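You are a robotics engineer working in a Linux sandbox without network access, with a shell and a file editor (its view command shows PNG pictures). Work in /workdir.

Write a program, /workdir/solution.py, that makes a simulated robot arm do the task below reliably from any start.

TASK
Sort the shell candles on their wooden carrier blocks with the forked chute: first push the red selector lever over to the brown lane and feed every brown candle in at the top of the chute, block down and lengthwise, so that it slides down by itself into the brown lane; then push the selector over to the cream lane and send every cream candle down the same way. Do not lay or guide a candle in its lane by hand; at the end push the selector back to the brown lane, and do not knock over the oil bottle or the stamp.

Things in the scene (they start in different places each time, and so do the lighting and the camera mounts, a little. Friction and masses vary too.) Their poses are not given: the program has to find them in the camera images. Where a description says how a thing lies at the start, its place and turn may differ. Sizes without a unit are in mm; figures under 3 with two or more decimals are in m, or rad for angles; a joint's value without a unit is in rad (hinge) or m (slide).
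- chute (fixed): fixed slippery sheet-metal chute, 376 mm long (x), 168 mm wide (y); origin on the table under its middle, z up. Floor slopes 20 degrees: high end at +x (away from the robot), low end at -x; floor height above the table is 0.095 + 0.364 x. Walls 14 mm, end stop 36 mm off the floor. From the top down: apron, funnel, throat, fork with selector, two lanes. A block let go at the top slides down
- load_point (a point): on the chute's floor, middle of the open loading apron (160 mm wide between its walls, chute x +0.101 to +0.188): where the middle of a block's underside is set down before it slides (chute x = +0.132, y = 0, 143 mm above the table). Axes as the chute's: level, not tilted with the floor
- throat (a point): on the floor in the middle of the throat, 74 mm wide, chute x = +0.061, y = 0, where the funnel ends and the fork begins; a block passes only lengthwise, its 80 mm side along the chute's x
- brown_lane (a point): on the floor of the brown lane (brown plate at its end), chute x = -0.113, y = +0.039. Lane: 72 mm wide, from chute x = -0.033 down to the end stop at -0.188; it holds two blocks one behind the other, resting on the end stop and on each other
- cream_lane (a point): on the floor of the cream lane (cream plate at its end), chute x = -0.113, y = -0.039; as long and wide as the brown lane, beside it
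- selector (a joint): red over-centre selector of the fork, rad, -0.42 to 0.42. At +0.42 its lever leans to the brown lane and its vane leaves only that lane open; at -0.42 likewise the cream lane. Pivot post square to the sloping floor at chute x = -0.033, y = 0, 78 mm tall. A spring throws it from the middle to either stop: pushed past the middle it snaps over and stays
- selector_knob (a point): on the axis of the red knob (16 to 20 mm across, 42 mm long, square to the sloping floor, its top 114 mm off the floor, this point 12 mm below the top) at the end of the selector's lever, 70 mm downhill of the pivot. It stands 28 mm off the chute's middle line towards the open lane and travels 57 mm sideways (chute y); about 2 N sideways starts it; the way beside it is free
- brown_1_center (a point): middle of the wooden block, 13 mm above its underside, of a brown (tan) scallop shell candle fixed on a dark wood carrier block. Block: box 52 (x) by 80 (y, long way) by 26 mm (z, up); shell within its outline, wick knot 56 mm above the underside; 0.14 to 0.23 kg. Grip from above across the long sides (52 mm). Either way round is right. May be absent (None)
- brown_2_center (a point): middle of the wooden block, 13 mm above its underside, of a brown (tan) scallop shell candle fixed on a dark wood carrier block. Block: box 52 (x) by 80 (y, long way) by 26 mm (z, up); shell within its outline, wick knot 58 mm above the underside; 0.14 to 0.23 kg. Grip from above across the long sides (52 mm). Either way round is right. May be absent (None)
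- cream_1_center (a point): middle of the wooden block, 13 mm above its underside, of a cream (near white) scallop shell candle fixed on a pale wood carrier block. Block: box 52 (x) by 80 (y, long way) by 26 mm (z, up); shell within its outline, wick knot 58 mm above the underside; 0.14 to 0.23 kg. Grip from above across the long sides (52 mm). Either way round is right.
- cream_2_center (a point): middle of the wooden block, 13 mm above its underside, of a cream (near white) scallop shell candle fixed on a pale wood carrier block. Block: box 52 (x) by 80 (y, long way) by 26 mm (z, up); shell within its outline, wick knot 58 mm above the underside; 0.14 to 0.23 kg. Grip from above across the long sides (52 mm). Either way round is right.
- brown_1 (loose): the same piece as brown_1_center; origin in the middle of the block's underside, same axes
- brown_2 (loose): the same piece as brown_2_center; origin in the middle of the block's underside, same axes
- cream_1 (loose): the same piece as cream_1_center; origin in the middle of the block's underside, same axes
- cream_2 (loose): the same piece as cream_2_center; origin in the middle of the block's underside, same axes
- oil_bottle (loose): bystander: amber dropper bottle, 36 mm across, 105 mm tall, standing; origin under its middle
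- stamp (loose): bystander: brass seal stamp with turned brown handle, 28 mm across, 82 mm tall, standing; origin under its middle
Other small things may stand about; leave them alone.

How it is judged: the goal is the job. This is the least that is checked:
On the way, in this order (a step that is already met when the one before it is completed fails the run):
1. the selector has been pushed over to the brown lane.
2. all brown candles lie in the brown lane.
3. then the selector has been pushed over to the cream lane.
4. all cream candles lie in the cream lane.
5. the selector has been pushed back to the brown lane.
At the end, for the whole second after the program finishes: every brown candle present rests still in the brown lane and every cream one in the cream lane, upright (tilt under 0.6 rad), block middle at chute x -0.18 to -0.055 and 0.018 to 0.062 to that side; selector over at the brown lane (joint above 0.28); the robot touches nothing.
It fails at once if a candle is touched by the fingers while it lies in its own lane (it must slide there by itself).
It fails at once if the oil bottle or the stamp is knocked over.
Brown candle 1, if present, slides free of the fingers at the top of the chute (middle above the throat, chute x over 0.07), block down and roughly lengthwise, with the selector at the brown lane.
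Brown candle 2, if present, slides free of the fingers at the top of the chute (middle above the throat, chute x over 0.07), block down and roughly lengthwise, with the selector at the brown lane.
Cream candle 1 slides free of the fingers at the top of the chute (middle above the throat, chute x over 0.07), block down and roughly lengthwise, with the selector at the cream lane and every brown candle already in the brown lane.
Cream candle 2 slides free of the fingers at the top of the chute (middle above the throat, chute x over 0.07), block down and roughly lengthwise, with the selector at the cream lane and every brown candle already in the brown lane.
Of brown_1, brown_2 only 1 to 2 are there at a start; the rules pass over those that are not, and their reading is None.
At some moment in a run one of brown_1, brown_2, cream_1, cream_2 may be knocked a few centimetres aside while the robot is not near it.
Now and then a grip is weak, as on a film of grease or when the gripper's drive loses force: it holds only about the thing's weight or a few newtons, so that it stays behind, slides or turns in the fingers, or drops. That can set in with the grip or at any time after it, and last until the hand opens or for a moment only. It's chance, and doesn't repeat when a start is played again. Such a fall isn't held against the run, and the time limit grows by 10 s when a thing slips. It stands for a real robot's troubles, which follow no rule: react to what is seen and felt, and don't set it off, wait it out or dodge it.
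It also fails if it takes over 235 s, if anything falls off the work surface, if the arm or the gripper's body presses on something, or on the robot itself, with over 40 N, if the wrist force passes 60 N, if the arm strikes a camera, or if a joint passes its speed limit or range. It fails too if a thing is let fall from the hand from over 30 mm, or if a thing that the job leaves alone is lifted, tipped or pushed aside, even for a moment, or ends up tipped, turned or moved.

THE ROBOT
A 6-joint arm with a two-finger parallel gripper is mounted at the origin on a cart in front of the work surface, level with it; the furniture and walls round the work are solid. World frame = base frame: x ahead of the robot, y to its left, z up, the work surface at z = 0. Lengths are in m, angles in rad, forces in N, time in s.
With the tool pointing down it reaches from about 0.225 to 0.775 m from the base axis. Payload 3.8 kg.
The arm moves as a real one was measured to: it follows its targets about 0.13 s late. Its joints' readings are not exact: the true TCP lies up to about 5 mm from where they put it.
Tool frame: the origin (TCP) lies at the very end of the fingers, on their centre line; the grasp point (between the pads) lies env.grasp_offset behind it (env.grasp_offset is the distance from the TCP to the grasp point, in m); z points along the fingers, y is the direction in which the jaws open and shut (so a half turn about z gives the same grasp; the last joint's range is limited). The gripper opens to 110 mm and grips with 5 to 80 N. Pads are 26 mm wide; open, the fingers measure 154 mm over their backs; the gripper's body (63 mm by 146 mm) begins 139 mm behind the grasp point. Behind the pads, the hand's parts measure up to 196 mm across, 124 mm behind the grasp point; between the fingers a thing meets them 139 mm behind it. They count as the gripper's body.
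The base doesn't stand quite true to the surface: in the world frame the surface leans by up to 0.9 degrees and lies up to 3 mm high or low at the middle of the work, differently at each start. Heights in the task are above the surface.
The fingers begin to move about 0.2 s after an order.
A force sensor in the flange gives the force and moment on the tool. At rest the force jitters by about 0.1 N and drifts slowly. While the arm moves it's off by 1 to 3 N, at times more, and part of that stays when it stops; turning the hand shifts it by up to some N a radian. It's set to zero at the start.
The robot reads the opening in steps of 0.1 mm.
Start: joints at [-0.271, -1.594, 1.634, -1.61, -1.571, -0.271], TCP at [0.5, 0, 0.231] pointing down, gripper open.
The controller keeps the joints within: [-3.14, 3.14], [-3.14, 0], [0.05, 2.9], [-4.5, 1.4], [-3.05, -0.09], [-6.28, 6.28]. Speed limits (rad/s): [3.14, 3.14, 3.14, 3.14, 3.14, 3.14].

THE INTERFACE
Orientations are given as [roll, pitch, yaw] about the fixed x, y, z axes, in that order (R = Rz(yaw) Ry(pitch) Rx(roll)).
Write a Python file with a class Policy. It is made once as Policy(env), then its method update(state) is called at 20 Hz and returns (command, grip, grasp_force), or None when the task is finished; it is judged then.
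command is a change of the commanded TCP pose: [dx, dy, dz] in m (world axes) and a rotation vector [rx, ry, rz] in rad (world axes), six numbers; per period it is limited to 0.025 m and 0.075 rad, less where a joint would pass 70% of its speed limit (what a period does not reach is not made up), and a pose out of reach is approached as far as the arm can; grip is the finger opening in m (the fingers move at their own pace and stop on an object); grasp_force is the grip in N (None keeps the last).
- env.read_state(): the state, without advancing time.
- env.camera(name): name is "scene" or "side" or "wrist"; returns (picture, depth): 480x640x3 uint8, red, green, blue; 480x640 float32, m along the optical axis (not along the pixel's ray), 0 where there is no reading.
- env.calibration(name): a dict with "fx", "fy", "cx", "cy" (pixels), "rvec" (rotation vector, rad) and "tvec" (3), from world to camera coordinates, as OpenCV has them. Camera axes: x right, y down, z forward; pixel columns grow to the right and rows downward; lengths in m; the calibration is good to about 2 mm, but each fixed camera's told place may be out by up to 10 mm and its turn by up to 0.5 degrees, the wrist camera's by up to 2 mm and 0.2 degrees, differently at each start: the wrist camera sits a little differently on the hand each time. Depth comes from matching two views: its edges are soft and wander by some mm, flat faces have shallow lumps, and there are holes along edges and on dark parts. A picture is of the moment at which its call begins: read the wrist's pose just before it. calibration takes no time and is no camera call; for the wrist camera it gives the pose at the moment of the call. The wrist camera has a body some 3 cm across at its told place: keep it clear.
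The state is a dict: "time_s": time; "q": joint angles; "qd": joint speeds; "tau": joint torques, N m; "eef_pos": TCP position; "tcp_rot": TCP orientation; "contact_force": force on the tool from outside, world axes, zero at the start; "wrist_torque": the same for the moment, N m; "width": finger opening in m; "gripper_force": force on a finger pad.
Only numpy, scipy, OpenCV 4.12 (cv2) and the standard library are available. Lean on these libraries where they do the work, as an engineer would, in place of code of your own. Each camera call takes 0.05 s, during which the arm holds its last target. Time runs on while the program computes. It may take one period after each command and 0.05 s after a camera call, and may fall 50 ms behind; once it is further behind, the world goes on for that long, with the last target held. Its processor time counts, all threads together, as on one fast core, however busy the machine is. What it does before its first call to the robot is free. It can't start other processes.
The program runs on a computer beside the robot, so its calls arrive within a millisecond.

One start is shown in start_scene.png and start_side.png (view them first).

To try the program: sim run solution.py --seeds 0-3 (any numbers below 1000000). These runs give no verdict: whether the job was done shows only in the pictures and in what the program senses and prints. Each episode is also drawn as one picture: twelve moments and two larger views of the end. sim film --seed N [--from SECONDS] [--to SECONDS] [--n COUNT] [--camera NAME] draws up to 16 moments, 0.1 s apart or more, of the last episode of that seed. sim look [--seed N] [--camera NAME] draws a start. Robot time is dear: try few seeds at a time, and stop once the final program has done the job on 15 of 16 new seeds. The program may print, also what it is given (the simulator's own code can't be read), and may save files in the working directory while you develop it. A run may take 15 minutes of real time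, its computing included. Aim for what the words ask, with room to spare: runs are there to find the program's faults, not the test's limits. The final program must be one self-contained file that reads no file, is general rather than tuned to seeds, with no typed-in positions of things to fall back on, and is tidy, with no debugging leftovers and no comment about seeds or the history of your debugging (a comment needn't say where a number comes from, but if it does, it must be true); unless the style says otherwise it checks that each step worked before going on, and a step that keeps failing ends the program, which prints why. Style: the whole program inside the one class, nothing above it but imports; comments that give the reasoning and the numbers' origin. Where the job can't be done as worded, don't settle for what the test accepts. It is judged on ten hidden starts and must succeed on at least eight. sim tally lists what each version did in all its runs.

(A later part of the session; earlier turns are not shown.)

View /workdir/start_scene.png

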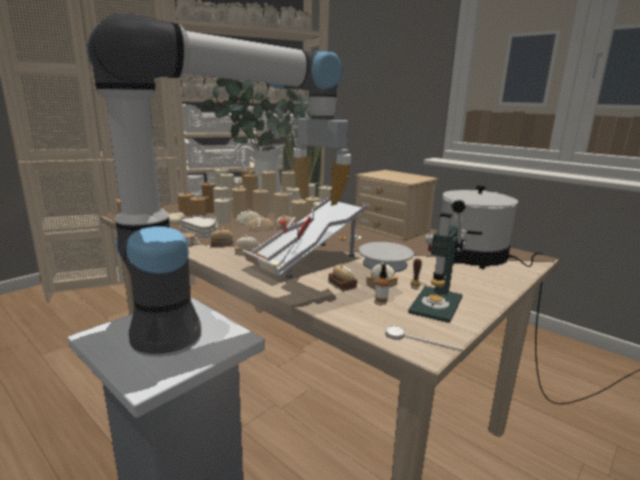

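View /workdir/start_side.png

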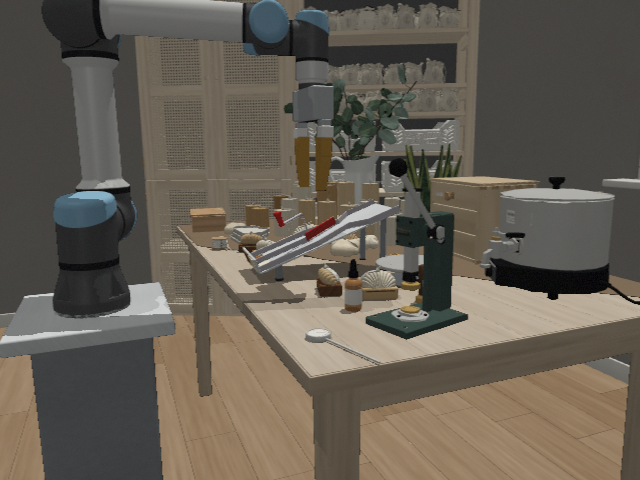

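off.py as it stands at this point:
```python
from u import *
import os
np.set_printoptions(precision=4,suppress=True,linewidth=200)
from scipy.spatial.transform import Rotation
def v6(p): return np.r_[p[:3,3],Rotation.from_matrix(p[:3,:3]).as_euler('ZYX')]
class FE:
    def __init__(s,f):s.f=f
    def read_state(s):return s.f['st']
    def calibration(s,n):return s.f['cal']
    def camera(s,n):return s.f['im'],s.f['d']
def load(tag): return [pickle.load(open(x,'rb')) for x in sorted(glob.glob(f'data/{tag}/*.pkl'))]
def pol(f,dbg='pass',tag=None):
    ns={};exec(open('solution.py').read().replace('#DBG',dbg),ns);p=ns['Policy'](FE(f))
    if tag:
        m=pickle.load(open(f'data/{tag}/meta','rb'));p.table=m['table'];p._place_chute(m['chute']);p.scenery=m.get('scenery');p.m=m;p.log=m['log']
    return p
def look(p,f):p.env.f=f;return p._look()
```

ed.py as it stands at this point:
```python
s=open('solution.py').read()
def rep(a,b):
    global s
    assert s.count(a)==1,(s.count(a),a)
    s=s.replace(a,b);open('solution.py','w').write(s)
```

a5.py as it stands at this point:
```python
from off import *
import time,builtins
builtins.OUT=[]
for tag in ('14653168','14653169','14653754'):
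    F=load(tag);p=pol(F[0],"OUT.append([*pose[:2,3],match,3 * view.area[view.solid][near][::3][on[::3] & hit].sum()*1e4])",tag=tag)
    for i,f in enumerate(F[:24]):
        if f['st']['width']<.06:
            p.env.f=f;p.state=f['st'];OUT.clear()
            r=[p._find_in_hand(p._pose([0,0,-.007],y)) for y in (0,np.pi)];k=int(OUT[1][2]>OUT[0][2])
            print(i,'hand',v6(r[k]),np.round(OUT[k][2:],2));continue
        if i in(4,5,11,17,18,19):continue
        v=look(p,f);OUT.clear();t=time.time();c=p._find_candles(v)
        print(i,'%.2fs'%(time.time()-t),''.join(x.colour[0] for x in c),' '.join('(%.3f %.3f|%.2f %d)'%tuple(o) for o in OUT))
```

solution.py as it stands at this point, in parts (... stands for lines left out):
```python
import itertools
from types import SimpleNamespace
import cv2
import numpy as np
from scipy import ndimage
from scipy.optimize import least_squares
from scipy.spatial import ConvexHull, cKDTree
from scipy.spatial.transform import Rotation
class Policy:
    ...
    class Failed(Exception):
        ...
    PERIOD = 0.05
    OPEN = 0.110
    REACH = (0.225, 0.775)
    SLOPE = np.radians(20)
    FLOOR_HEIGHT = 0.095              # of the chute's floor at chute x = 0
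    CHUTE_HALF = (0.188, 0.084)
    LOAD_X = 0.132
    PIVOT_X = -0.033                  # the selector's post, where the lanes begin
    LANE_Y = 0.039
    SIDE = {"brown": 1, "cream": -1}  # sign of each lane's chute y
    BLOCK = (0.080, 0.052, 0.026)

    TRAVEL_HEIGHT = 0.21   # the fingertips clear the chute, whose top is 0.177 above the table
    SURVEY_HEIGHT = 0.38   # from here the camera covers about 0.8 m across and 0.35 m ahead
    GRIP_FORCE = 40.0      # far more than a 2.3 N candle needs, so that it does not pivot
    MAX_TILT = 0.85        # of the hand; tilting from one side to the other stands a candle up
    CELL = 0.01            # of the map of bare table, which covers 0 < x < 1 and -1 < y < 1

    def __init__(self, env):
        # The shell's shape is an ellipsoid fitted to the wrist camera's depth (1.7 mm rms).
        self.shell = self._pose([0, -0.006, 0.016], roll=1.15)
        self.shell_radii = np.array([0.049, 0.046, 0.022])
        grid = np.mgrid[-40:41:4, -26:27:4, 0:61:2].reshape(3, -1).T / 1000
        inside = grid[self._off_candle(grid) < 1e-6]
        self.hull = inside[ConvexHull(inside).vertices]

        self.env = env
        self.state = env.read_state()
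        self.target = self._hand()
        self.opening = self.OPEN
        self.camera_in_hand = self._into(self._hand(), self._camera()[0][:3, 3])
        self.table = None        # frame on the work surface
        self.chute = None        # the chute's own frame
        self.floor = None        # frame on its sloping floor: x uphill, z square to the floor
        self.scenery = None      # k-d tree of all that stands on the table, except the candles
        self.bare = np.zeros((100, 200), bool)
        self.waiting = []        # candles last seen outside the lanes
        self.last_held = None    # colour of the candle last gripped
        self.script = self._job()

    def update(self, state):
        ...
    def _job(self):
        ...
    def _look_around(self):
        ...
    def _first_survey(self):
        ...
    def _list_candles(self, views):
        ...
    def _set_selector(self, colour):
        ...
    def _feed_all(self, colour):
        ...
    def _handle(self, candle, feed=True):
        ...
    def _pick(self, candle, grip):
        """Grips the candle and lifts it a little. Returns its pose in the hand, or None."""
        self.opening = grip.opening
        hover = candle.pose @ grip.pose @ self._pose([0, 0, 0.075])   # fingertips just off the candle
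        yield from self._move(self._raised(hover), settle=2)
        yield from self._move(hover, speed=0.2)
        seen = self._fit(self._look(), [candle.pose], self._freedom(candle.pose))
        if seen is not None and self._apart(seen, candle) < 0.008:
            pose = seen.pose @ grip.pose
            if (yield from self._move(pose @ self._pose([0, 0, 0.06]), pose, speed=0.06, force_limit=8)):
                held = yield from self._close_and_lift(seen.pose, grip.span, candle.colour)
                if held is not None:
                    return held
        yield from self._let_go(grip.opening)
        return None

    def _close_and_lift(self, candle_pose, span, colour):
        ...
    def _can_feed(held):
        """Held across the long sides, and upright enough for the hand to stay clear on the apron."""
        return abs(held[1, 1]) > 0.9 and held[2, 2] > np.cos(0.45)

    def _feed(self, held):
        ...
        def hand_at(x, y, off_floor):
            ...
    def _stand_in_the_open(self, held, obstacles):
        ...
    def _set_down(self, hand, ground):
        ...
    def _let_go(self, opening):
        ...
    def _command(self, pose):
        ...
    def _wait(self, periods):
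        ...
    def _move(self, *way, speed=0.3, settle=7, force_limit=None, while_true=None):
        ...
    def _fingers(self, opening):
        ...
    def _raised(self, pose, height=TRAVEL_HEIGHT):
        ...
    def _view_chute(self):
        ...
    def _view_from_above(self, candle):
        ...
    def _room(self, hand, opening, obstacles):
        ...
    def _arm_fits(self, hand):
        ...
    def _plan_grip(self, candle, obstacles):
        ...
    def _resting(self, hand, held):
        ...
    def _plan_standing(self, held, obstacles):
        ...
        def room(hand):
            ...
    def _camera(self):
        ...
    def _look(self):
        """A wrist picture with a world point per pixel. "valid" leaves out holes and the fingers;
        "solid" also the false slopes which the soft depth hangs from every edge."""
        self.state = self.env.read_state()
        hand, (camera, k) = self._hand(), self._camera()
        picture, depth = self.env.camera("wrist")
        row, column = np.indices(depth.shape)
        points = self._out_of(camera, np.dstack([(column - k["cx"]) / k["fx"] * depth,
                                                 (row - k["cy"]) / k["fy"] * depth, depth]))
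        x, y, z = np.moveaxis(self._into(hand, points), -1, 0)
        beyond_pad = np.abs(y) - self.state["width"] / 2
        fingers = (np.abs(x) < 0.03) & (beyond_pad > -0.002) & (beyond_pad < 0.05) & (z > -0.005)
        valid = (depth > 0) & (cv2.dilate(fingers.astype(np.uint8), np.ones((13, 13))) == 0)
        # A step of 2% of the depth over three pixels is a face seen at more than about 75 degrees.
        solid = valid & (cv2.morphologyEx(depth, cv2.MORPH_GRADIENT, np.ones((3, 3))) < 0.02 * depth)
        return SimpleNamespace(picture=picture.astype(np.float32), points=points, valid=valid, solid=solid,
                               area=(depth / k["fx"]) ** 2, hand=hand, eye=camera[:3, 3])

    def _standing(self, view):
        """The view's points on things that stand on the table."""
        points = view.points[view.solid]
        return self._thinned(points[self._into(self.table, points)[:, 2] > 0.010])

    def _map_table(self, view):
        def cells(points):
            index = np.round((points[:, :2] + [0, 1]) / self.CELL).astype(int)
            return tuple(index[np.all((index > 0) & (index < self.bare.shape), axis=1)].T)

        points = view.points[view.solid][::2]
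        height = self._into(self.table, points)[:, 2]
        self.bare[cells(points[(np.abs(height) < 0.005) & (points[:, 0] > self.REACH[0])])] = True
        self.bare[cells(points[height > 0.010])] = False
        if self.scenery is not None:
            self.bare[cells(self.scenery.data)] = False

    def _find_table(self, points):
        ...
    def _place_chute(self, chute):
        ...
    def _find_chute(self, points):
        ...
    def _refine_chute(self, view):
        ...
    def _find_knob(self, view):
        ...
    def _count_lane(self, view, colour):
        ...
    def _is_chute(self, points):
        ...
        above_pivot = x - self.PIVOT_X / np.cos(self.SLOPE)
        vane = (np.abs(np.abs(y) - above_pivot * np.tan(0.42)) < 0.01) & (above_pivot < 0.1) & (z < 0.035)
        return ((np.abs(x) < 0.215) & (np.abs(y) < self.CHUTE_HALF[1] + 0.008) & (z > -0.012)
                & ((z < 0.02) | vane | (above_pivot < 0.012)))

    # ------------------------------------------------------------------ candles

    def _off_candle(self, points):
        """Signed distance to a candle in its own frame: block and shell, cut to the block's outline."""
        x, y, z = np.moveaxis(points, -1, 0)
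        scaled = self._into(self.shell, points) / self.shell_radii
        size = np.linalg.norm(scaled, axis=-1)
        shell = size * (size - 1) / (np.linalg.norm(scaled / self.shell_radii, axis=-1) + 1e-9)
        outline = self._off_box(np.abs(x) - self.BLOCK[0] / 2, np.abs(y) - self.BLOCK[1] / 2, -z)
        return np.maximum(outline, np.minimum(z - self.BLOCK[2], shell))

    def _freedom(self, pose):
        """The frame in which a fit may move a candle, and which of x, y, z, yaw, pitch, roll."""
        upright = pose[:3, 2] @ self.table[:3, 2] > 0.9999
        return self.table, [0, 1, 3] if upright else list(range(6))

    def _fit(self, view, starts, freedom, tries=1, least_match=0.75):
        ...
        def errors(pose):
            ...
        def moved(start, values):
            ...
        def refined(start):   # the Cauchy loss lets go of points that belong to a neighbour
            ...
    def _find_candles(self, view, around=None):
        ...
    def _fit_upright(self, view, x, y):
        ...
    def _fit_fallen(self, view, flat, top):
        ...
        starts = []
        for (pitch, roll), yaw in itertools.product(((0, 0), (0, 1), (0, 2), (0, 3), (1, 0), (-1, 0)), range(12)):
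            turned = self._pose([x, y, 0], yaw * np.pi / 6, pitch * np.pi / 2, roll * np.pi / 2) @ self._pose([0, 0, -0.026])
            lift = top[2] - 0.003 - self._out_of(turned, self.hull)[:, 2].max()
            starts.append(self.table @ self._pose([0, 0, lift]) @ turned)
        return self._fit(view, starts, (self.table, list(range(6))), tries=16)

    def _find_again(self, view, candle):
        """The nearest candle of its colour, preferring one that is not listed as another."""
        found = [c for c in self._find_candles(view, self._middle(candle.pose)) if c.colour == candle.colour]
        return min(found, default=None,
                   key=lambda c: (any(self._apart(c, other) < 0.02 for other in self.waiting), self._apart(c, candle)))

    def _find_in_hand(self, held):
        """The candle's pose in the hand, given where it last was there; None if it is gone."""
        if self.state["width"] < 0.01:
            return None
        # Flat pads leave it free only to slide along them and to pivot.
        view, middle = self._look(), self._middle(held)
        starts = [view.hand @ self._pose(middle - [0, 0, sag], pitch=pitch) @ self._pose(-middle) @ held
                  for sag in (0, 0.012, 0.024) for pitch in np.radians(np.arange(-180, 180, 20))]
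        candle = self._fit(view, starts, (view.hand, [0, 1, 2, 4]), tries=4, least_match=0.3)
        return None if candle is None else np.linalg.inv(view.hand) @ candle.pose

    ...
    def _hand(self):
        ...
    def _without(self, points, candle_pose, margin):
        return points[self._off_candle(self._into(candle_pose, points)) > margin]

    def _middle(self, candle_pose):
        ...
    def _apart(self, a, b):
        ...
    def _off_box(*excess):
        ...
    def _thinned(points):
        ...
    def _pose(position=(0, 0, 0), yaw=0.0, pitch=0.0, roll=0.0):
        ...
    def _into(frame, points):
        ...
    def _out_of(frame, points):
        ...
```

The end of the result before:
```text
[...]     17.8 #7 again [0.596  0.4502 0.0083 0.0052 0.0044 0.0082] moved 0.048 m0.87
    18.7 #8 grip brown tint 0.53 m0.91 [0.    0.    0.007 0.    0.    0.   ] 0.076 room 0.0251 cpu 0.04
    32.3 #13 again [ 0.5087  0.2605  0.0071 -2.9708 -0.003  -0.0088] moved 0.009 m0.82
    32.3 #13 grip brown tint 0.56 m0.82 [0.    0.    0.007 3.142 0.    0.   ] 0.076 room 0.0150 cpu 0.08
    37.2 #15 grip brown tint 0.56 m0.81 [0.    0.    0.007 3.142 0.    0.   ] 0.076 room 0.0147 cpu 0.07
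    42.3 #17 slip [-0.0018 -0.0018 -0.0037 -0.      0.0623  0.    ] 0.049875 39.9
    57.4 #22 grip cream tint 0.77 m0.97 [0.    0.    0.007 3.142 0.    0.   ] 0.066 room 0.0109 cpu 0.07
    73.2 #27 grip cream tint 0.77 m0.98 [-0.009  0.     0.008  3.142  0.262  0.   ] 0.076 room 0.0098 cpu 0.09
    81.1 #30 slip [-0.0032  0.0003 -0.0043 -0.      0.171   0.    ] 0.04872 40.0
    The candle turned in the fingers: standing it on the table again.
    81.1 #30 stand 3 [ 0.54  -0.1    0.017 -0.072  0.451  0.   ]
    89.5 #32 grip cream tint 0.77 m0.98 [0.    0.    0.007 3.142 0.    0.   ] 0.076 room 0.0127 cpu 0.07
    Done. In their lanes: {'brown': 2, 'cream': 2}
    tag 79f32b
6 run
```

```bash
cd /workdir; cat > a6.py <<'E'
from off import *
tiles=[];S=[]
for tag,ids in (('b58c94',(7,13,32,37)),('79f32b',(8,13,27)),('7ace07',(7,12,24)),('4404c7',(7,24)),('593b0a',(7,12)),('b248b6',(7,12))):
    F=load(tag);p=pol(F[0],tag=tag)
    for i in ids:
        v=look(p,F[i]);e=v.eye*[1,1,0]
        q=p._into(p.table,v.points[v.solid]);q=q[(np.hypot(*(q-e)[:,:2].T)<.06)&(q[:,2]>.04)&(q[:,2]<.07)].mean(0)
        c=p._fit(v,[p.table@p._pose([q[0],q[1],0],y) for y in np.radians(np.arange(0,360,20))],p._freedom(p.table),tries=18,least_match=0)
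        o=p._without(np.vstack([p._standing(v)]),c.pose,.007);o=p._into(c.pose,o);o2=p._into(c.pose,p.scenery.data)
        print(tag,i,c.colour,round(c.match,2),o[p._off_candle(o)<.016][:3].tolist() and o[p._off_candle(o)<.016][:3].round(3).tolist(),o2[p._off_candle(o2)<.02][:3].round(3).tolist())
        q=p._into(c.pose,v.points[v.solid]);col=v.picture[v.solid];k=(abs(q[:,0])<.06)&(abs(q[:,1])<.045)&(q[:,2]<.08);q,col=q[k],col[k]
        im=np.zeros((180,240,3),np.uint8);h=im.copy();cc=cm(p._off_candle(q)[:,None],-.008,.008)[:,0]
        for j in range(len(q)):
            pt=(int(120+q[j,0]*2000),int(90-q[j,1]*2000));cv2.circle(im,pt,1,col[j,::-1].tolist(),-1);cv2.circle(h,pt,1,cc[j].tolist() if q[j,2]>.008 else (60,60,60),-1)
        tiles.append(np.hstack([im,h]))
cv2.imwrite('m.png',np.vstack([np.hstack(tiles[i:i+4]) for i in range(0,16,4)]))
E
OMP_NUM_THREADS=1 python3 a6.py
```

View /workdir/m.png

```text
b58c94 7 cream 0.98 [[0.054, -0.011, 0.012], [0.054, -0.01, 0.01], [0.049, -0.007, 0.011]] [[0.058, -0.014, 0.011], [0.056, -0.013, 0.01], [0.056, -0.009, 0.01]]
b58c94 13 brown 0.82 [[0.015, -0.039, 0.012], [0.019, -0.035, 0.011], [0.019, -0.039, 0.011]] [[0.001, -0.044, 0.012], [0.006, -0.043, 0.011], [0.011, -0.036, 0.01]]
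b58c94 32 cream 0.99 [[0.003, 0.004, 0.067]] []
b58c94 37 cream 0.98 [[0.048, -0.034, 0.012], [0.051, -0.034, 0.01], [0.054, -0.033, 0.01]] [[0.053, -0.04, 0.01], [0.054, -0.036, 0.01]]
79f32b 8 brown 0.89 [[0.053, 0.024, 0.013], [0.049, 0.027, 0.013], [0.05, 0.026, 0.014]] [[0.056, 0.016, 0.011], [0.053, 0.02, 0.012], [0.056, 0.017, 0.013]]
79f32b 13 brown 0.81 [[-0.056, 0.015, 0.01], [-0.053, 0.008, 0.01], [-0.05, 0.003, 0.01]] [[-0.056, 0.022, 0.01], [-0.059, 0.015, 0.011], [-0.056, 0.01, 0.011]]
79f32b 27 cream 0.98 [[0.002, 0.004, 0.066]] []
7ace07 7 brown 0.95 [] []
7ace07 12 brown 0.86 [] []
7ace07 24 cream 0.99 [[0.003, 0.005, 0.066], [0.002, 0.005, 0.067]] []
4404c7 7 brown 0.97 [] []
4404c7 24 cream 0.98 [[0.0, 0.005, 0.066], [0.006, 0.005, 0.066]] []
593b0a 7 brown 0.96 [] []
593b0a 12 brown 0.83 [] []
b248b6 7 brown 0.96 [] []
b248b6 12 brown 0.89 [] []
```

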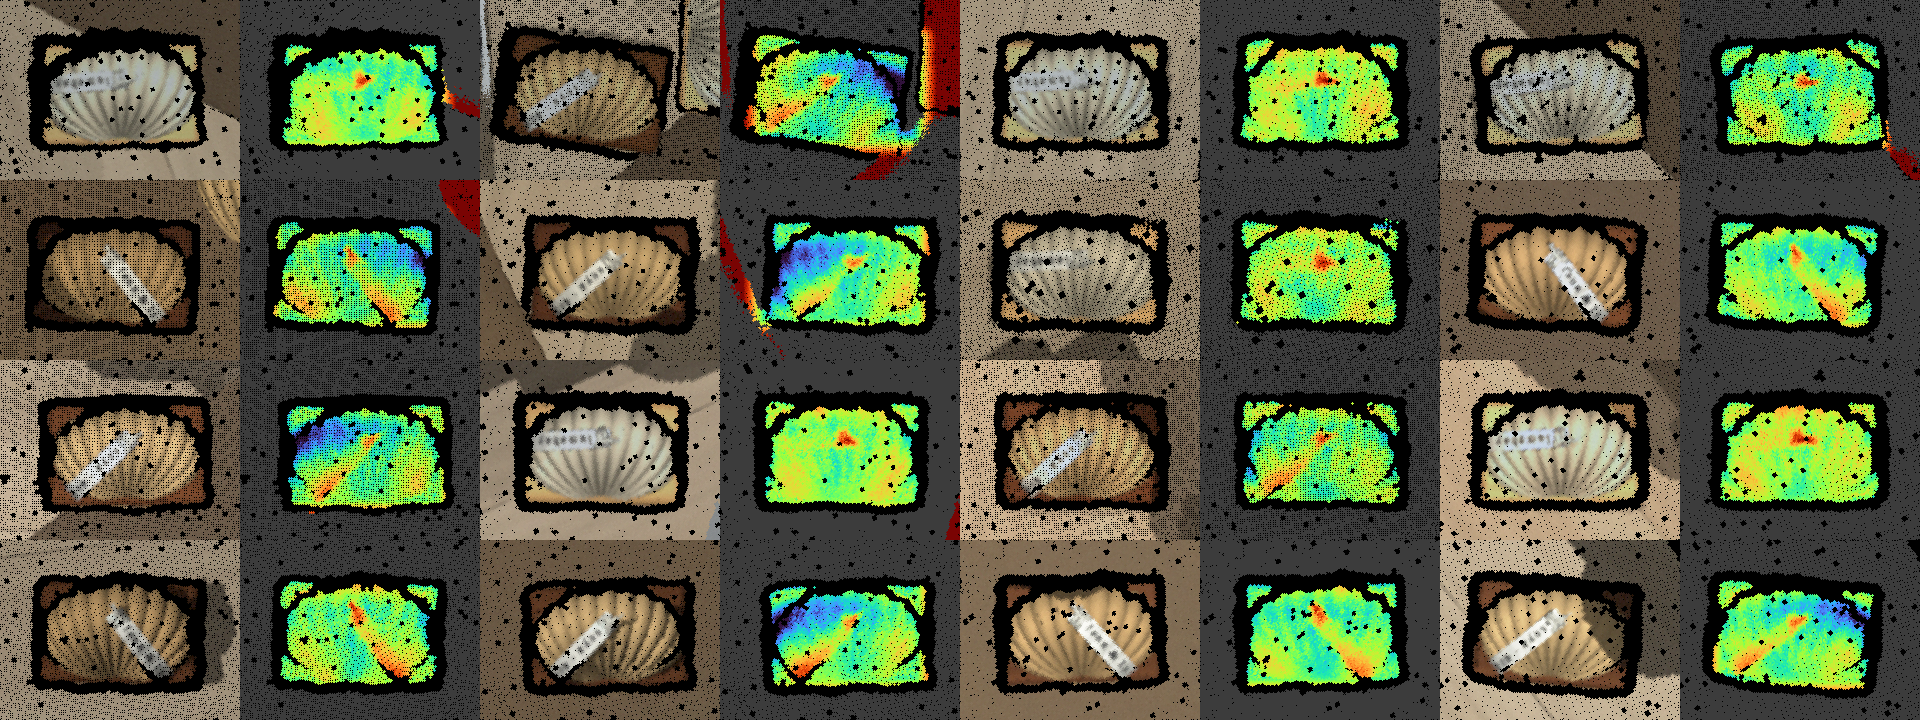

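```bash
cd /workdir; cat > a7.py <<'E'
from off import *
from scipy.optimize import least_squares
tags=('b58c94','79f32b','7ace07','4404c7','833e0e','d9a11c')
rows=[];S={'brown':[],'cream':[]}
ns={};exec(open('v1.py').read(),ns)
for tag in tags:
    F=load(tag);p=pol(F[0],tag=tag);v=look(p,F[2])
    rows.append(np.hstack([F[2]['im'][:330,:,::-1],cm(p._into(p.table,v.points)[...,2],0,.02,v.solid)[:330]]))
    o=ns['Policy'](FE(F[0]));o.table=p.table;o._place_chute(p.chute)
    for f in F:
        if f['st']['width']<.06:continue
        v=look(o,f)
        for c in o._find_candles(v,o.table):
            if c.slant>.12:continue
            q=p._into(c.pose,v.points[v.solid]);q=q[(abs(q[:,0])<.044)&(abs(q[:,1])<.03)&(q[:,2]>.018)&(q[:,2]<.07)]
            S[c.colour].append(q[::max(1,len(q)//400)])
cv2.imwrite('m.png',cv2.resize(np.hstack([np.vstack(rows[:3]),np.vstack(rows[3:])]),None,fx=.75,fy=.75))
def sdf(q,m):
    e=abs(q-[0,0,.05])-[.04,.026,.05];b=np.linalg.norm(np.maximum(e,0),axis=1)+np.minimum(e.max(1),0)
    r=(q-[0,m[0],m[1]])@Rotation.from_euler('x',m[5]).as_matrix();a=m[2:5]
    k0=np.linalg.norm(r/a,axis=1);k1=np.linalg.norm(r/a/a,axis=1)
    return np.maximum(b,np.minimum(q[:,2]-.026,k0*(k0-1)/k1))
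for col,L in S.items():
    m=np.array([-.006,.016,.049,.046,.022,1.15])
    for it in range(3):
        L=[min((q,q*[-1,-1,1]),key=lambda q:abs(sdf(q,m)).mean()) for q in L];A=np.vstack(L)
        m=least_squares(lambda m:sdf(A,m),m,loss='soft_l1',f_scale=.002,x_scale=[1,1,1,1,1,30]).x
    print(col,m,np.std(sdf(A,m)),np.array([np.mean(abs(sdf(q,m))<.0035) for q in L]).round(2))
E
OMP_NUM_THREADS=1 python3 a7.py
```

View /workdir/m.png

```text
brown [-0.0025  0.0234  0.043   0.0362  0.0202  1.1062] 0.0017634402039916237 [0.96 0.86 0.96 0.96 0.97 0.96 0.95 0.97 0.96 0.94 0.94 0.96 0.96 0.95 0.94 0.97]
cream [-0.0053  0.0151  0.0487  0.0467  0.022   1.1549] 0.001552136190441498 [0.97 0.97 0.98 0.98 0.9  0.91 0.97 0.99 0.96 0.97 0.98 0.98 0.98 0.99 0.99 0.98 0.99 0.99 0.99 0.98 0.98 0.99 0.99 0.98 0.99]
```

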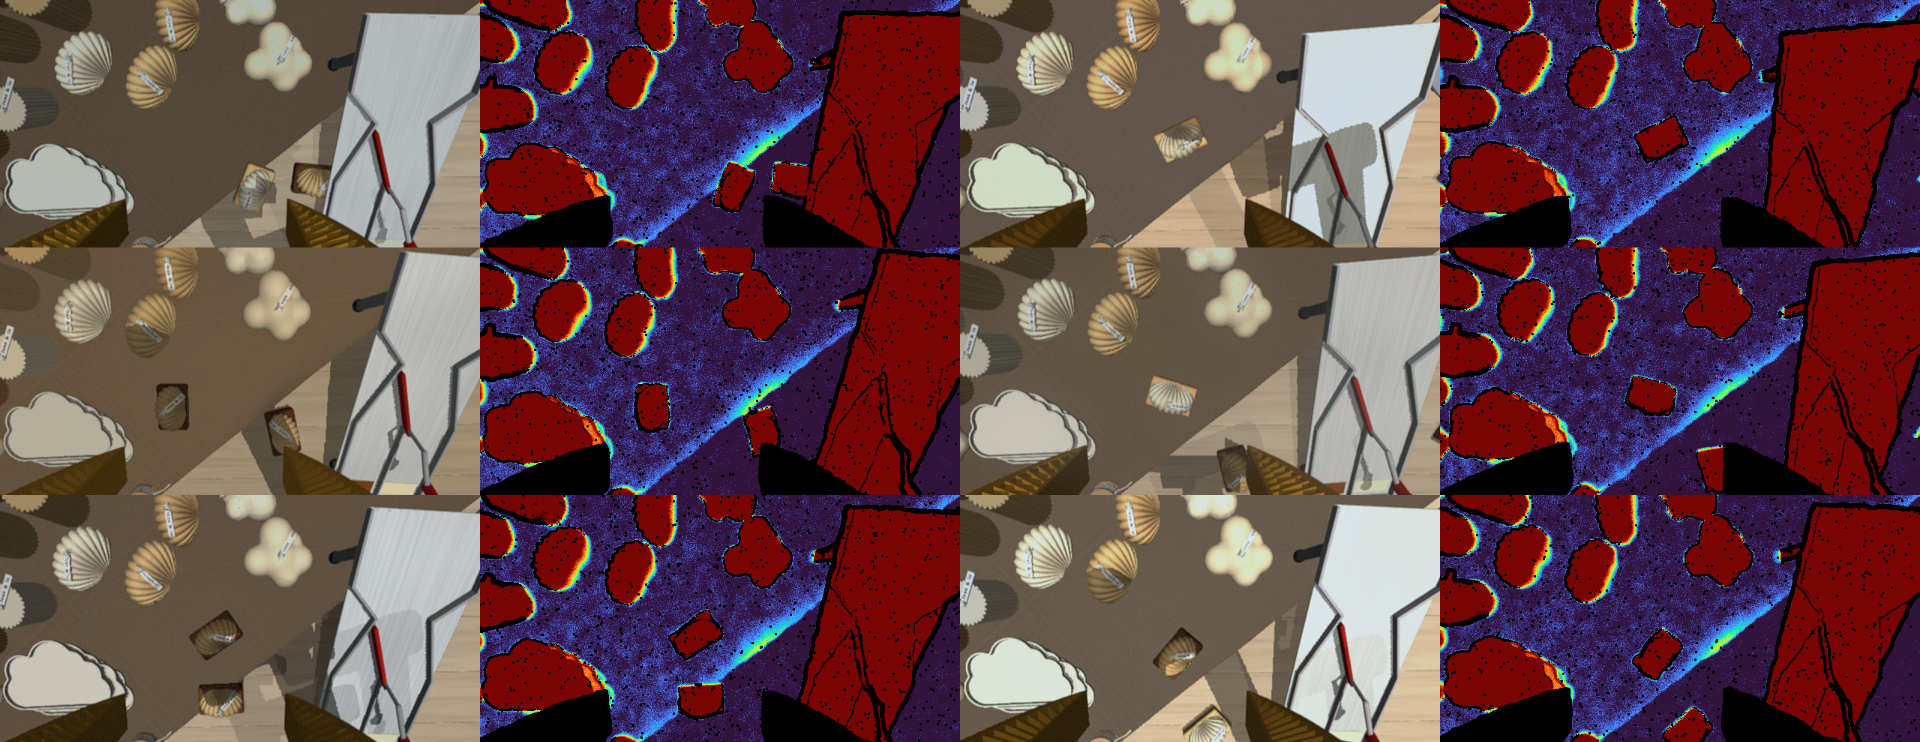

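```bash
cd /workdir; python3 - <<'E'
from ed import rep
rep("""        # The shell's shape is an ellipsoid fitted to the wrist camera's depth (1.7 mm rms).
        self.shell = self._pose([0, -0.006, 0.016], roll=1.15)
        self.shell_radii = np.array([0.049, 0.046, 0.022])
""","""        # Each kind of shell is an ellipsoid (pose, radii) fitted to the wrist camera's depth, to 2 mm rms.
        self.shells = {"brown": (self._pose([0, -0.0025, 0.0234], roll=1.11), np.array([0.043, 0.036, 0.020])),
                       "cream": (self._pose([0, -0.0053, 0.0151], roll=1.15), np.array([0.049, 0.047, 0.022]))}
""")
rep("""    def _off_candle(self, points):
        \"\"\"Signed distance to a candle in its own frame: block and shell, cut to the block's outline.\"\"\"
        x, y, z = np.moveaxis(points, -1, 0)
        scaled = self._into(self.shell, points) / self.shell_radii
""","""    def _off_candle(self, points, colour="cream"):
        \"\"\"Signed distance to a candle in its own frame: block and shell, cut to the block's outline.
        The cream shell is the larger, so it serves where only room is asked for.\"\"\"
        x, y, z = np.moveaxis(points, -1, 0)
        frame, radii = self.shells[colour]
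        scaled = self._into(frame, points) / radii
""")
rep("scaled / self.shell_radii","scaled / radii")
rep("""    CELL = 0.01 ""","""    LOW = 0.015            # anything lower counts as table: the cloth on it has a fold of 13 mm
    CELL = 0.01 """)
rep("points[self._into(self.table, points)[:, 2] > 0.010])","points[self._into(self.table, points)[:, 2] > self.LOW])")
rep("points[height > 0.010]","points[height > self.LOW]")
rep("(np.abs(height) < 0.005)","(np.abs(height) < self.LOW)")
rep("""        return points[self._off_candle(self._into(candle_pose, points)) > margin]
""","""        \"\"\"The points outside the candle's bounding box; its wick reads up to 68 mm high.\"\"\"
        beyond = np.abs(self._into(candle_pose, points) - [0, 0, 0.034]) - [self.BLOCK[0] / 2, self.BLOCK[1] / 2, 0.034]
        return points[beyond.max(axis=1) > margin]
""")
s=open('solution.py').read()
a=s.index("    def _freedom(");b=s.index("    def _find_again(")
rep(s[a:b],'''    def _fit(self, view, colour, starts, axes, frame=None, tries=1):
        """Fits the candle's shape to the depth from the most promising starting poses. "axes" says
        which of x, y, z, yaw, pitch, roll may change, in the given frame or else the table's."""
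        frame = self.table if frame is None else frame
        middle = np.mean([self._middle(start) for start in starts], axis=0)
        # All the pixels whose rays pass within 70 mm of the candle.
        rays = view.points[view.valid] - view.eye
        ranges = np.linalg.norm(rays, axis=1)
        near = (rays @ (middle - view.eye) / ranges) ** 2 > np.sum((middle - view.eye) ** 2) - 0.07 ** 2
        points, ranges, solid = rays[near] + view.eye, ranges[near], view.solid[view.valid][near]
        rays = rays[near] / ranges[:, None]
        height = self._into(self.table, points)[:, 2]
        loose = (np.linalg.norm(points - middle, axis=1) < 0.07) & (height > self.LOW) & ~self._is_chute(points)
        if (loose & solid).sum() < 200:
            return SimpleNamespace(pose=starts[0], colour=colour, match=0.0)

        def some(rows, count):
            return rows[::max(1, len(rows) // count)]

        # Seen points should lie on the candle, and the air in front of any seen point outside it.
        # On the table, the soft edge just below the block's top also counts: it fixes the yaw.
        rim = loose & ~solid & (np.abs(height - 0.021) < 0.004) & (axes == self.ON_TABLE)
        surface = np.vstack([some(points[loose & solid], 200), some(points[rim], 120)])
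        air = np.vstack([some((points - step * rays)[solid][i:], 200) for i, step in enumerate((0.005, 0.012, 0.022))])
        both = np.vstack([surface, air])

        def errors(pose):
            off = self._off_candle(self._into(pose, both), colour)
            off[len(surface):] = np.minimum(off[len(surface):], 0)
            return off

        def moved(start, values):
            change = np.zeros(6)
            change[axes] = values
            pivot = frame.copy()
            pivot[:3, 3] = self._middle(start)
            return pivot @ self._pose(change[:3], *change[3:]) @ np.linalg.inv(pivot) @ start

        def refined(start):   # the Cauchy loss lets go of points that belong to a neighbour
            fit = least_squares(lambda values: errors(moved(start, values)), np.zeros(len(axes)), loss="cauchy",
                                f_scale=0.002, x_scale=np.repeat([0.005, 0.15], 3)[axes], ftol=1e-3, max_nfev=25)
            return fit.cost, moved(start, fit.x)

        starts = sorted(starts, key=lambda start: np.log1p((errors(start) / 0.004) ** 2).sum())
        pose = min(map(refined, starts[:tries]), key=lambda result: result[0])[1]

        # The match: of the rays that should end on the candle, unless something well in front hides
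        # it, the share that do. It shrinks if under 15 cm2, about a third of the outline, is seen.
        points, rays, ranges, loose = (a[solid][::3] for a in (points, rays, ranges, loose & (height > 0.03)))
        along = np.linalg.norm(self._middle(pose) - view.eye) + np.arange(-0.05, 0.05, 0.006)
        hit = self._off_candle(self._into(pose, view.eye + along[:, None, None] * rays), colour).min(axis=0) < 0
        off = self._off_candle(self._into(pose, points), colour)
        area = 3 * (ranges / view.focal) ** 2 * ((hit & (ranges > along[0])) | (loose & (off < 0.008)))
        match = area[np.abs(off) < 0.0035].sum() / max(area.sum(), 0.0015)
        #DBG
        return SimpleNamespace(pose=pose, colour=colour, match=match)

    def _find_candles(self, view, around=None):
        """Tries a fit under each high spot in reach (or within 0.13 m of "around"), highest first."""
        points = view.points[view.solid][::2]
        points = points[self._into(self.table, points)[:, 2] > 0.04]
        points = points[~self._is_chute(points) & (np.hypot(*points[:, :2].T) < self.REACH[1] + 0.03)]
        if around is not None:
            points = points[np.hypot(*(points - around)[:, :2].T) < 0.13]
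        points = self._thinned(points)
        candles = []
        while len(points):
            flat = self._into(self.table, points)
            top = flat[flat[:, 2].argmax()]
            apart = np.hypot(*(flat - top)[:, :2].T)
            cap = (apart < 0.045) & (flat[:, 2] > top[2] - 0.025)
            x, y, z = flat[cap].mean(axis=0)
            fits = []
            if cap.sum() > 40:
                if 0.053 < top[2] < 0.074 and z < top[2] - 0.006:   # a dome of a candle's height
                    fits.append(self._fit_upright(view, x, y))
                if (self.last_held and not any(fit.match > self.MATCH for fit in fits) and top[2] < 0.26
                        and np.median(self.scenery.query(points[cap])[0]) > 0.010):
                    fits.append(self._fit_fallen(view, flat, top))   # something that was not there at first
            points = points[apart > 0.035]
            if fits and fits[-1].match > self.MATCH:
                candles.append(fits[-1])
                points = self._without(points, fits[-1].pose, 0.008)
        return candles

    def _fit_upright(self, view, x, y):
        """Fits a candle standing near x, y (table frame) and tells its colour."""
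        starts = [self.table @ self._pose([x, y, 0], yaw) for yaw in np.radians(np.arange(0, 360, 20))]
        rough = self._fit(view, "cream", starts, self.ON_TABLE, tries=4)
        shell = np.all(np.abs(self._into(rough.pose, view.points[view.solid]) - [0, 0, 0.05]) < [0.035, 0.022, 0.016], axis=1)
        if rough.match < 0.2 or not shell.any():
            return rough
        # Blue over red is about 0.57 on a tan shell and 0.81 on a cream one, in light or shade.
        red, _, blue = view.picture[view.solid][shell].T
        colour = "cream" if np.median(blue / np.maximum(red, 1)) > 0.69 else "brown"
        # The shell is lopsided, so try it both ways round.
        return self._fit(view, colour, [rough.pose, rough.pose @ self._pose(yaw=np.pi)], self.ON_TABLE, tries=2)

    def _fit_fallen(self, view, flat, top):
        """Fits the candle last held, lying on any of its six sides, under the high spot (table frame)."""
        x, y, _ = flat[(np.hypot(*(flat - top)[:, :2].T) < 0.075) & (flat[:, 2] > top[2] - 0.04)].mean(axis=0)
        starts = []
        for (pitch, roll), yaw in itertools.product(((0, 0), (0, 1), (0, 2), (0, 3), (1, 0), (-1, 0)), range(12)):
            turned = (self._pose([x, y, 0], yaw * np.pi / 6, pitch * np.pi / 2, roll * np.pi / 2)
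                      @ self._pose([0, 0, -self.BLOCK[2]]))
            lift = top[2] - 0.003 - self._out_of(turned, self.hull)[:, 2].max()
            starts.append(self.table @ self._pose([0, 0, lift]) @ turned)
        return self._fit(view, self.last_held, starts, self.ANY_WAY, tries=16)

''')
rep("""    CELL = 0.01 ""","""    MATCH = 0.72           # a candle matches its shape to about 0.95, other things to 0.55 at most
    CELL = 0.01 """)
rep("""
    def __init__(self, env):""","""
    # What a fit may change, as indices into x, y, z, yaw, pitch, roll.
    ON_TABLE = [0, 1, 3]
    IN_HAND = [0, 1, 2, 4]   # flat pads let the block slide and pivot, but not yaw or roll
    ANY_WAY = [0, 1, 2, 3, 4, 5]

    def __init__(self, env):""")
rep("area=(depth / k[\"fx\"]) ** 2, hand","focal=k[\"fx\"], hand")
rep("""        seen = self._fit(self._look(), [candle.pose], self._freedom(candle.pose))
        if seen is not None and self._apart(seen, candle) < 0.008:
""","""        standing = candle.pose[:3, 2] @ self.table[:3, 2] > 0.9999
        seen = self._fit(self._look(), candle.colour, [candle.pose], self.ON_TABLE if standing else self.ANY_WAY)
        if seen.match > 0.6 and self._apart(seen, candle) < 0.009:   # still there; the fingers hide part of it
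""")
rep("""        # Flat pads leave it free only to slide along them and to pivot.
""","")
rep("""        candle = self._fit(view, starts, (view.hand, [0, 1, 2, 4]), tries=4, least_match=0.3)
        return None if candle is None else np.linalg.inv(view.hand) @ candle.pose
""","""        candle = self._fit(view, self.last_held, starts, self.IN_HAND, view.hand, tries=4)
        return np.linalg.inv(view.hand) @ candle.pose if candle.match > 0.3 else held
""")
rep("held[2, 2] > np.cos(0.45)","held[2, 2] > np.cos(0.55)")
E
cat > a8.py <<'E'
from off import *
import time,builtins,sys
builtins.OUT=[]
ns={};exec(open('v1.py').read(),ns)
for tag in ('b58c94','79f32b','7ace07','4404c7','833e0e','593b0a'):
    F=load(tag);p=pol(F[0],"tries!=4 and OUT.append([*pose[:2,3],match,tries])",tag=tag);p.last_held='brown'
    o=ns['Policy'](FE(F[0]));o.table=p.table;o._place_chute(p.chute)
    print(tag);d=[]
    for i,f in enumerate(F[:5]):
        v=look(p,f);OUT.clear();t=time.time();c=p._find_candles(v)
        print(' ',i,'%.2fs'%(time.time()-t),''.join(x.colour[0] for x in c),' '.join('(%.3f %.3f|%.2f %d)'%tuple(o) for o in OUT))
    for f in F[5:]:
        if f['st']['width']<.1:continue
        for c in o._find_candles(look(o,f),o.table):
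            if c.slant<.15:
                r=p._find_again(look(p,f),c);e=v6(np.linalg.inv(c.pose)@r.pose);d.append('%.1f,%.1f,%.1fdeg m%.2f'%(e[0]*1e3,e[1]*1e3,(np.degrees(e[3])+90)%180-90,r.match))
    print('  ',d)
E
OMP_NUM_THREADS=1 python3 a8.py
```

```text
b58c94
  0 0.09s c (0.373 -0.221|0.99 2)
  1 0.09s c (0.372 -0.224|0.99 2)
  2 0.25s cb (0.498 0.313|0.89 2) (0.511 0.200|0.85 2) (0.706 0.276|0.40 2)
  3 0.19s cb (0.499 0.315|0.95 2) (0.511 0.204|0.79 2)
  4 0.71s  (0.508 0.200|0.70 2) (0.507 0.197|0.65 16) (0.388 -0.218|0.66 2) (0.374 -0.248|0.49 16)
   ['-0.0,-1.3,-0.8deg m0.99', '-0.2,0.1,-0.7deg m0.98', '1.3,0.8,1.0deg m0.96', '-0.1,-1.6,-0.6deg m0.98', '-3.2,0.1,1.0deg m0.93', '-0.5,-2.2,-1.8deg m0.98', '-0.9,-1.7,0.8deg m0.98', '-0.4,-2.4,-3.8deg m0.98', '-0.3,0.7,-2.0deg m0.96', '0.3,0.5,0.4deg m0.99', '-0.0,1.1,-0.7deg m0.98']
79f32b
  0 0.19s cc (0.516 -0.241|0.97 2) (0.425 -0.168|0.98 2)
  1 0.50s ccb (0.425 -0.170|0.98 2) (0.517 -0.243|0.98 2) (0.496 0.259|0.98 16)
  2 0.29s bb (0.548 0.454|0.95 2) (0.502 0.258|0.94 2) (0.721 0.281|0.41 2)
  3 0.16s bb (0.550 0.456|0.94 2) (0.504 0.262|0.96 2)
  4 0.48s c (0.520 -0.244|0.97 2) (0.430 -0.170|0.46 2) (0.464 -0.208|0.11 16)
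   ['0.1,0.2,-0.6deg m0.96', '0.3,0.2,-1.6deg m0.97', '0.4,-0.6,0.7deg m0.97', '-0.2,-0.6,0.7deg m0.96', '0.2,-0.3,0.4deg m0.98', '0.1,-0.4,0.1deg m0.98', '0.1,0.3,-0.3deg m0.98']
7ace07
  0 0.18s cc (0.457 -0.167|0.99 2) (0.607 -0.192|0.99 2)
  1 0.17s cc (0.606 -0.195|0.99 2) (0.457 -0.169|0.99 2)
  2 0.18s bb (0.583 0.378|0.96 2) (0.467 0.371|0.96 2)
  3 0.16s bb (0.584 0.380|0.94 2) (0.467 0.372|0.98 2)
  4 0.35s ccb (0.611 -0.195|0.97 2) (0.461 -0.169|0.96 2) (0.581 0.377|0.94 2) (0.714 0.284|0.31 2)
   ['0.1,-0.4,1.5deg m0.96', '-0.3,-0.2,0.2deg m0.98', '0.1,0.4,-0.6deg m0.99', '-0.2,-0.0,0.5deg m0.99']
4404c7
  0 0.18s bc (0.533 -0.242|0.96 2) (0.521 -0.138|0.99 2)
  1 0.16s cb (0.520 -0.139|0.98 2) (0.532 -0.243|0.94 2)
  2 0.19s c (0.582 0.369|0.98 2) (0.722 0.278|0.41 2)
  3 0.07s c (0.584 0.371|0.98 2)
  4 0.44s cbc (0.525 -0.140|0.96 2) (0.536 -0.243|0.88 2) (0.580 0.370|0.94 2) (0.443 -0.304|0.66 2) (0.717 0.284|0.32 2)
   ['0.2,0.5,-0.2deg m0.95', '0.4,-0.4,-0.4deg m0.99', '0.4,0.2,-0.1deg m0.98', '0.0,0.8,-0.2deg m0.98']
833e0e
  0 0.18s cb (0.392 -0.177|0.96 2) (0.509 -0.130|0.95 2)
  1 0.27s cbb (0.392 -0.179|0.98 2) (0.509 -0.132|0.98 2) (0.423 0.268|0.92 2)
  2 0.26s cb (0.566 0.386|0.96 2) (0.430 0.270|0.97 2) (0.724 0.274|0.44 2)
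  3 0.18s cb (0.567 0.388|0.97 2) (0.432 0.273|0.95 2)
  4 0.27s cbb (0.564 0.387|0.95 2) (0.513 -0.132|0.84 2) (0.412 0.281|0.77 2)
   ['-0.5,0.1,0.7deg m0.93', '-0.3,0.1,0.4deg m0.96', '0.2,-0.5,1.1deg m0.96', '0.5,0.5,0.1deg m0.98', '-0.3,-0.0,-0.0deg m0.99']
593b0a
  0 0.15s bc (0.562 -0.163|0.94 2) (0.520 -0.012|0.98 2)
  1 0.19s bc (0.562 -0.164|0.95 2) (0.519 -0.014|0.97 2)
  2 0.25s cbc (0.509 0.351|0.96 2) (0.600 0.350|0.92 2) (0.523 -0.014|0.93 2)
  3 0.26s cbc (0.510 0.354|0.99 2) (0.600 0.351|0.96 2) (0.525 -0.010|0.96 2)
  4 0.67s bb (0.566 -0.164|0.89 2) (0.522 -0.015|0.62 2) (0.521 -0.012|0.61 16) (0.598 0.351|0.87 2) (0.719 0.280|0.33 2)
   ['-0.0,0.4,-0.9deg m0.93', '-0.2,0.5,0.4deg m0.96', '0.3,-0.7,-0.7deg m0.99', '-0.4,-0.4,0.9deg m0.99', '0.1,0.5,0.1deg m0.99', '-0.2,0.5,-0.6deg m0.99']
```

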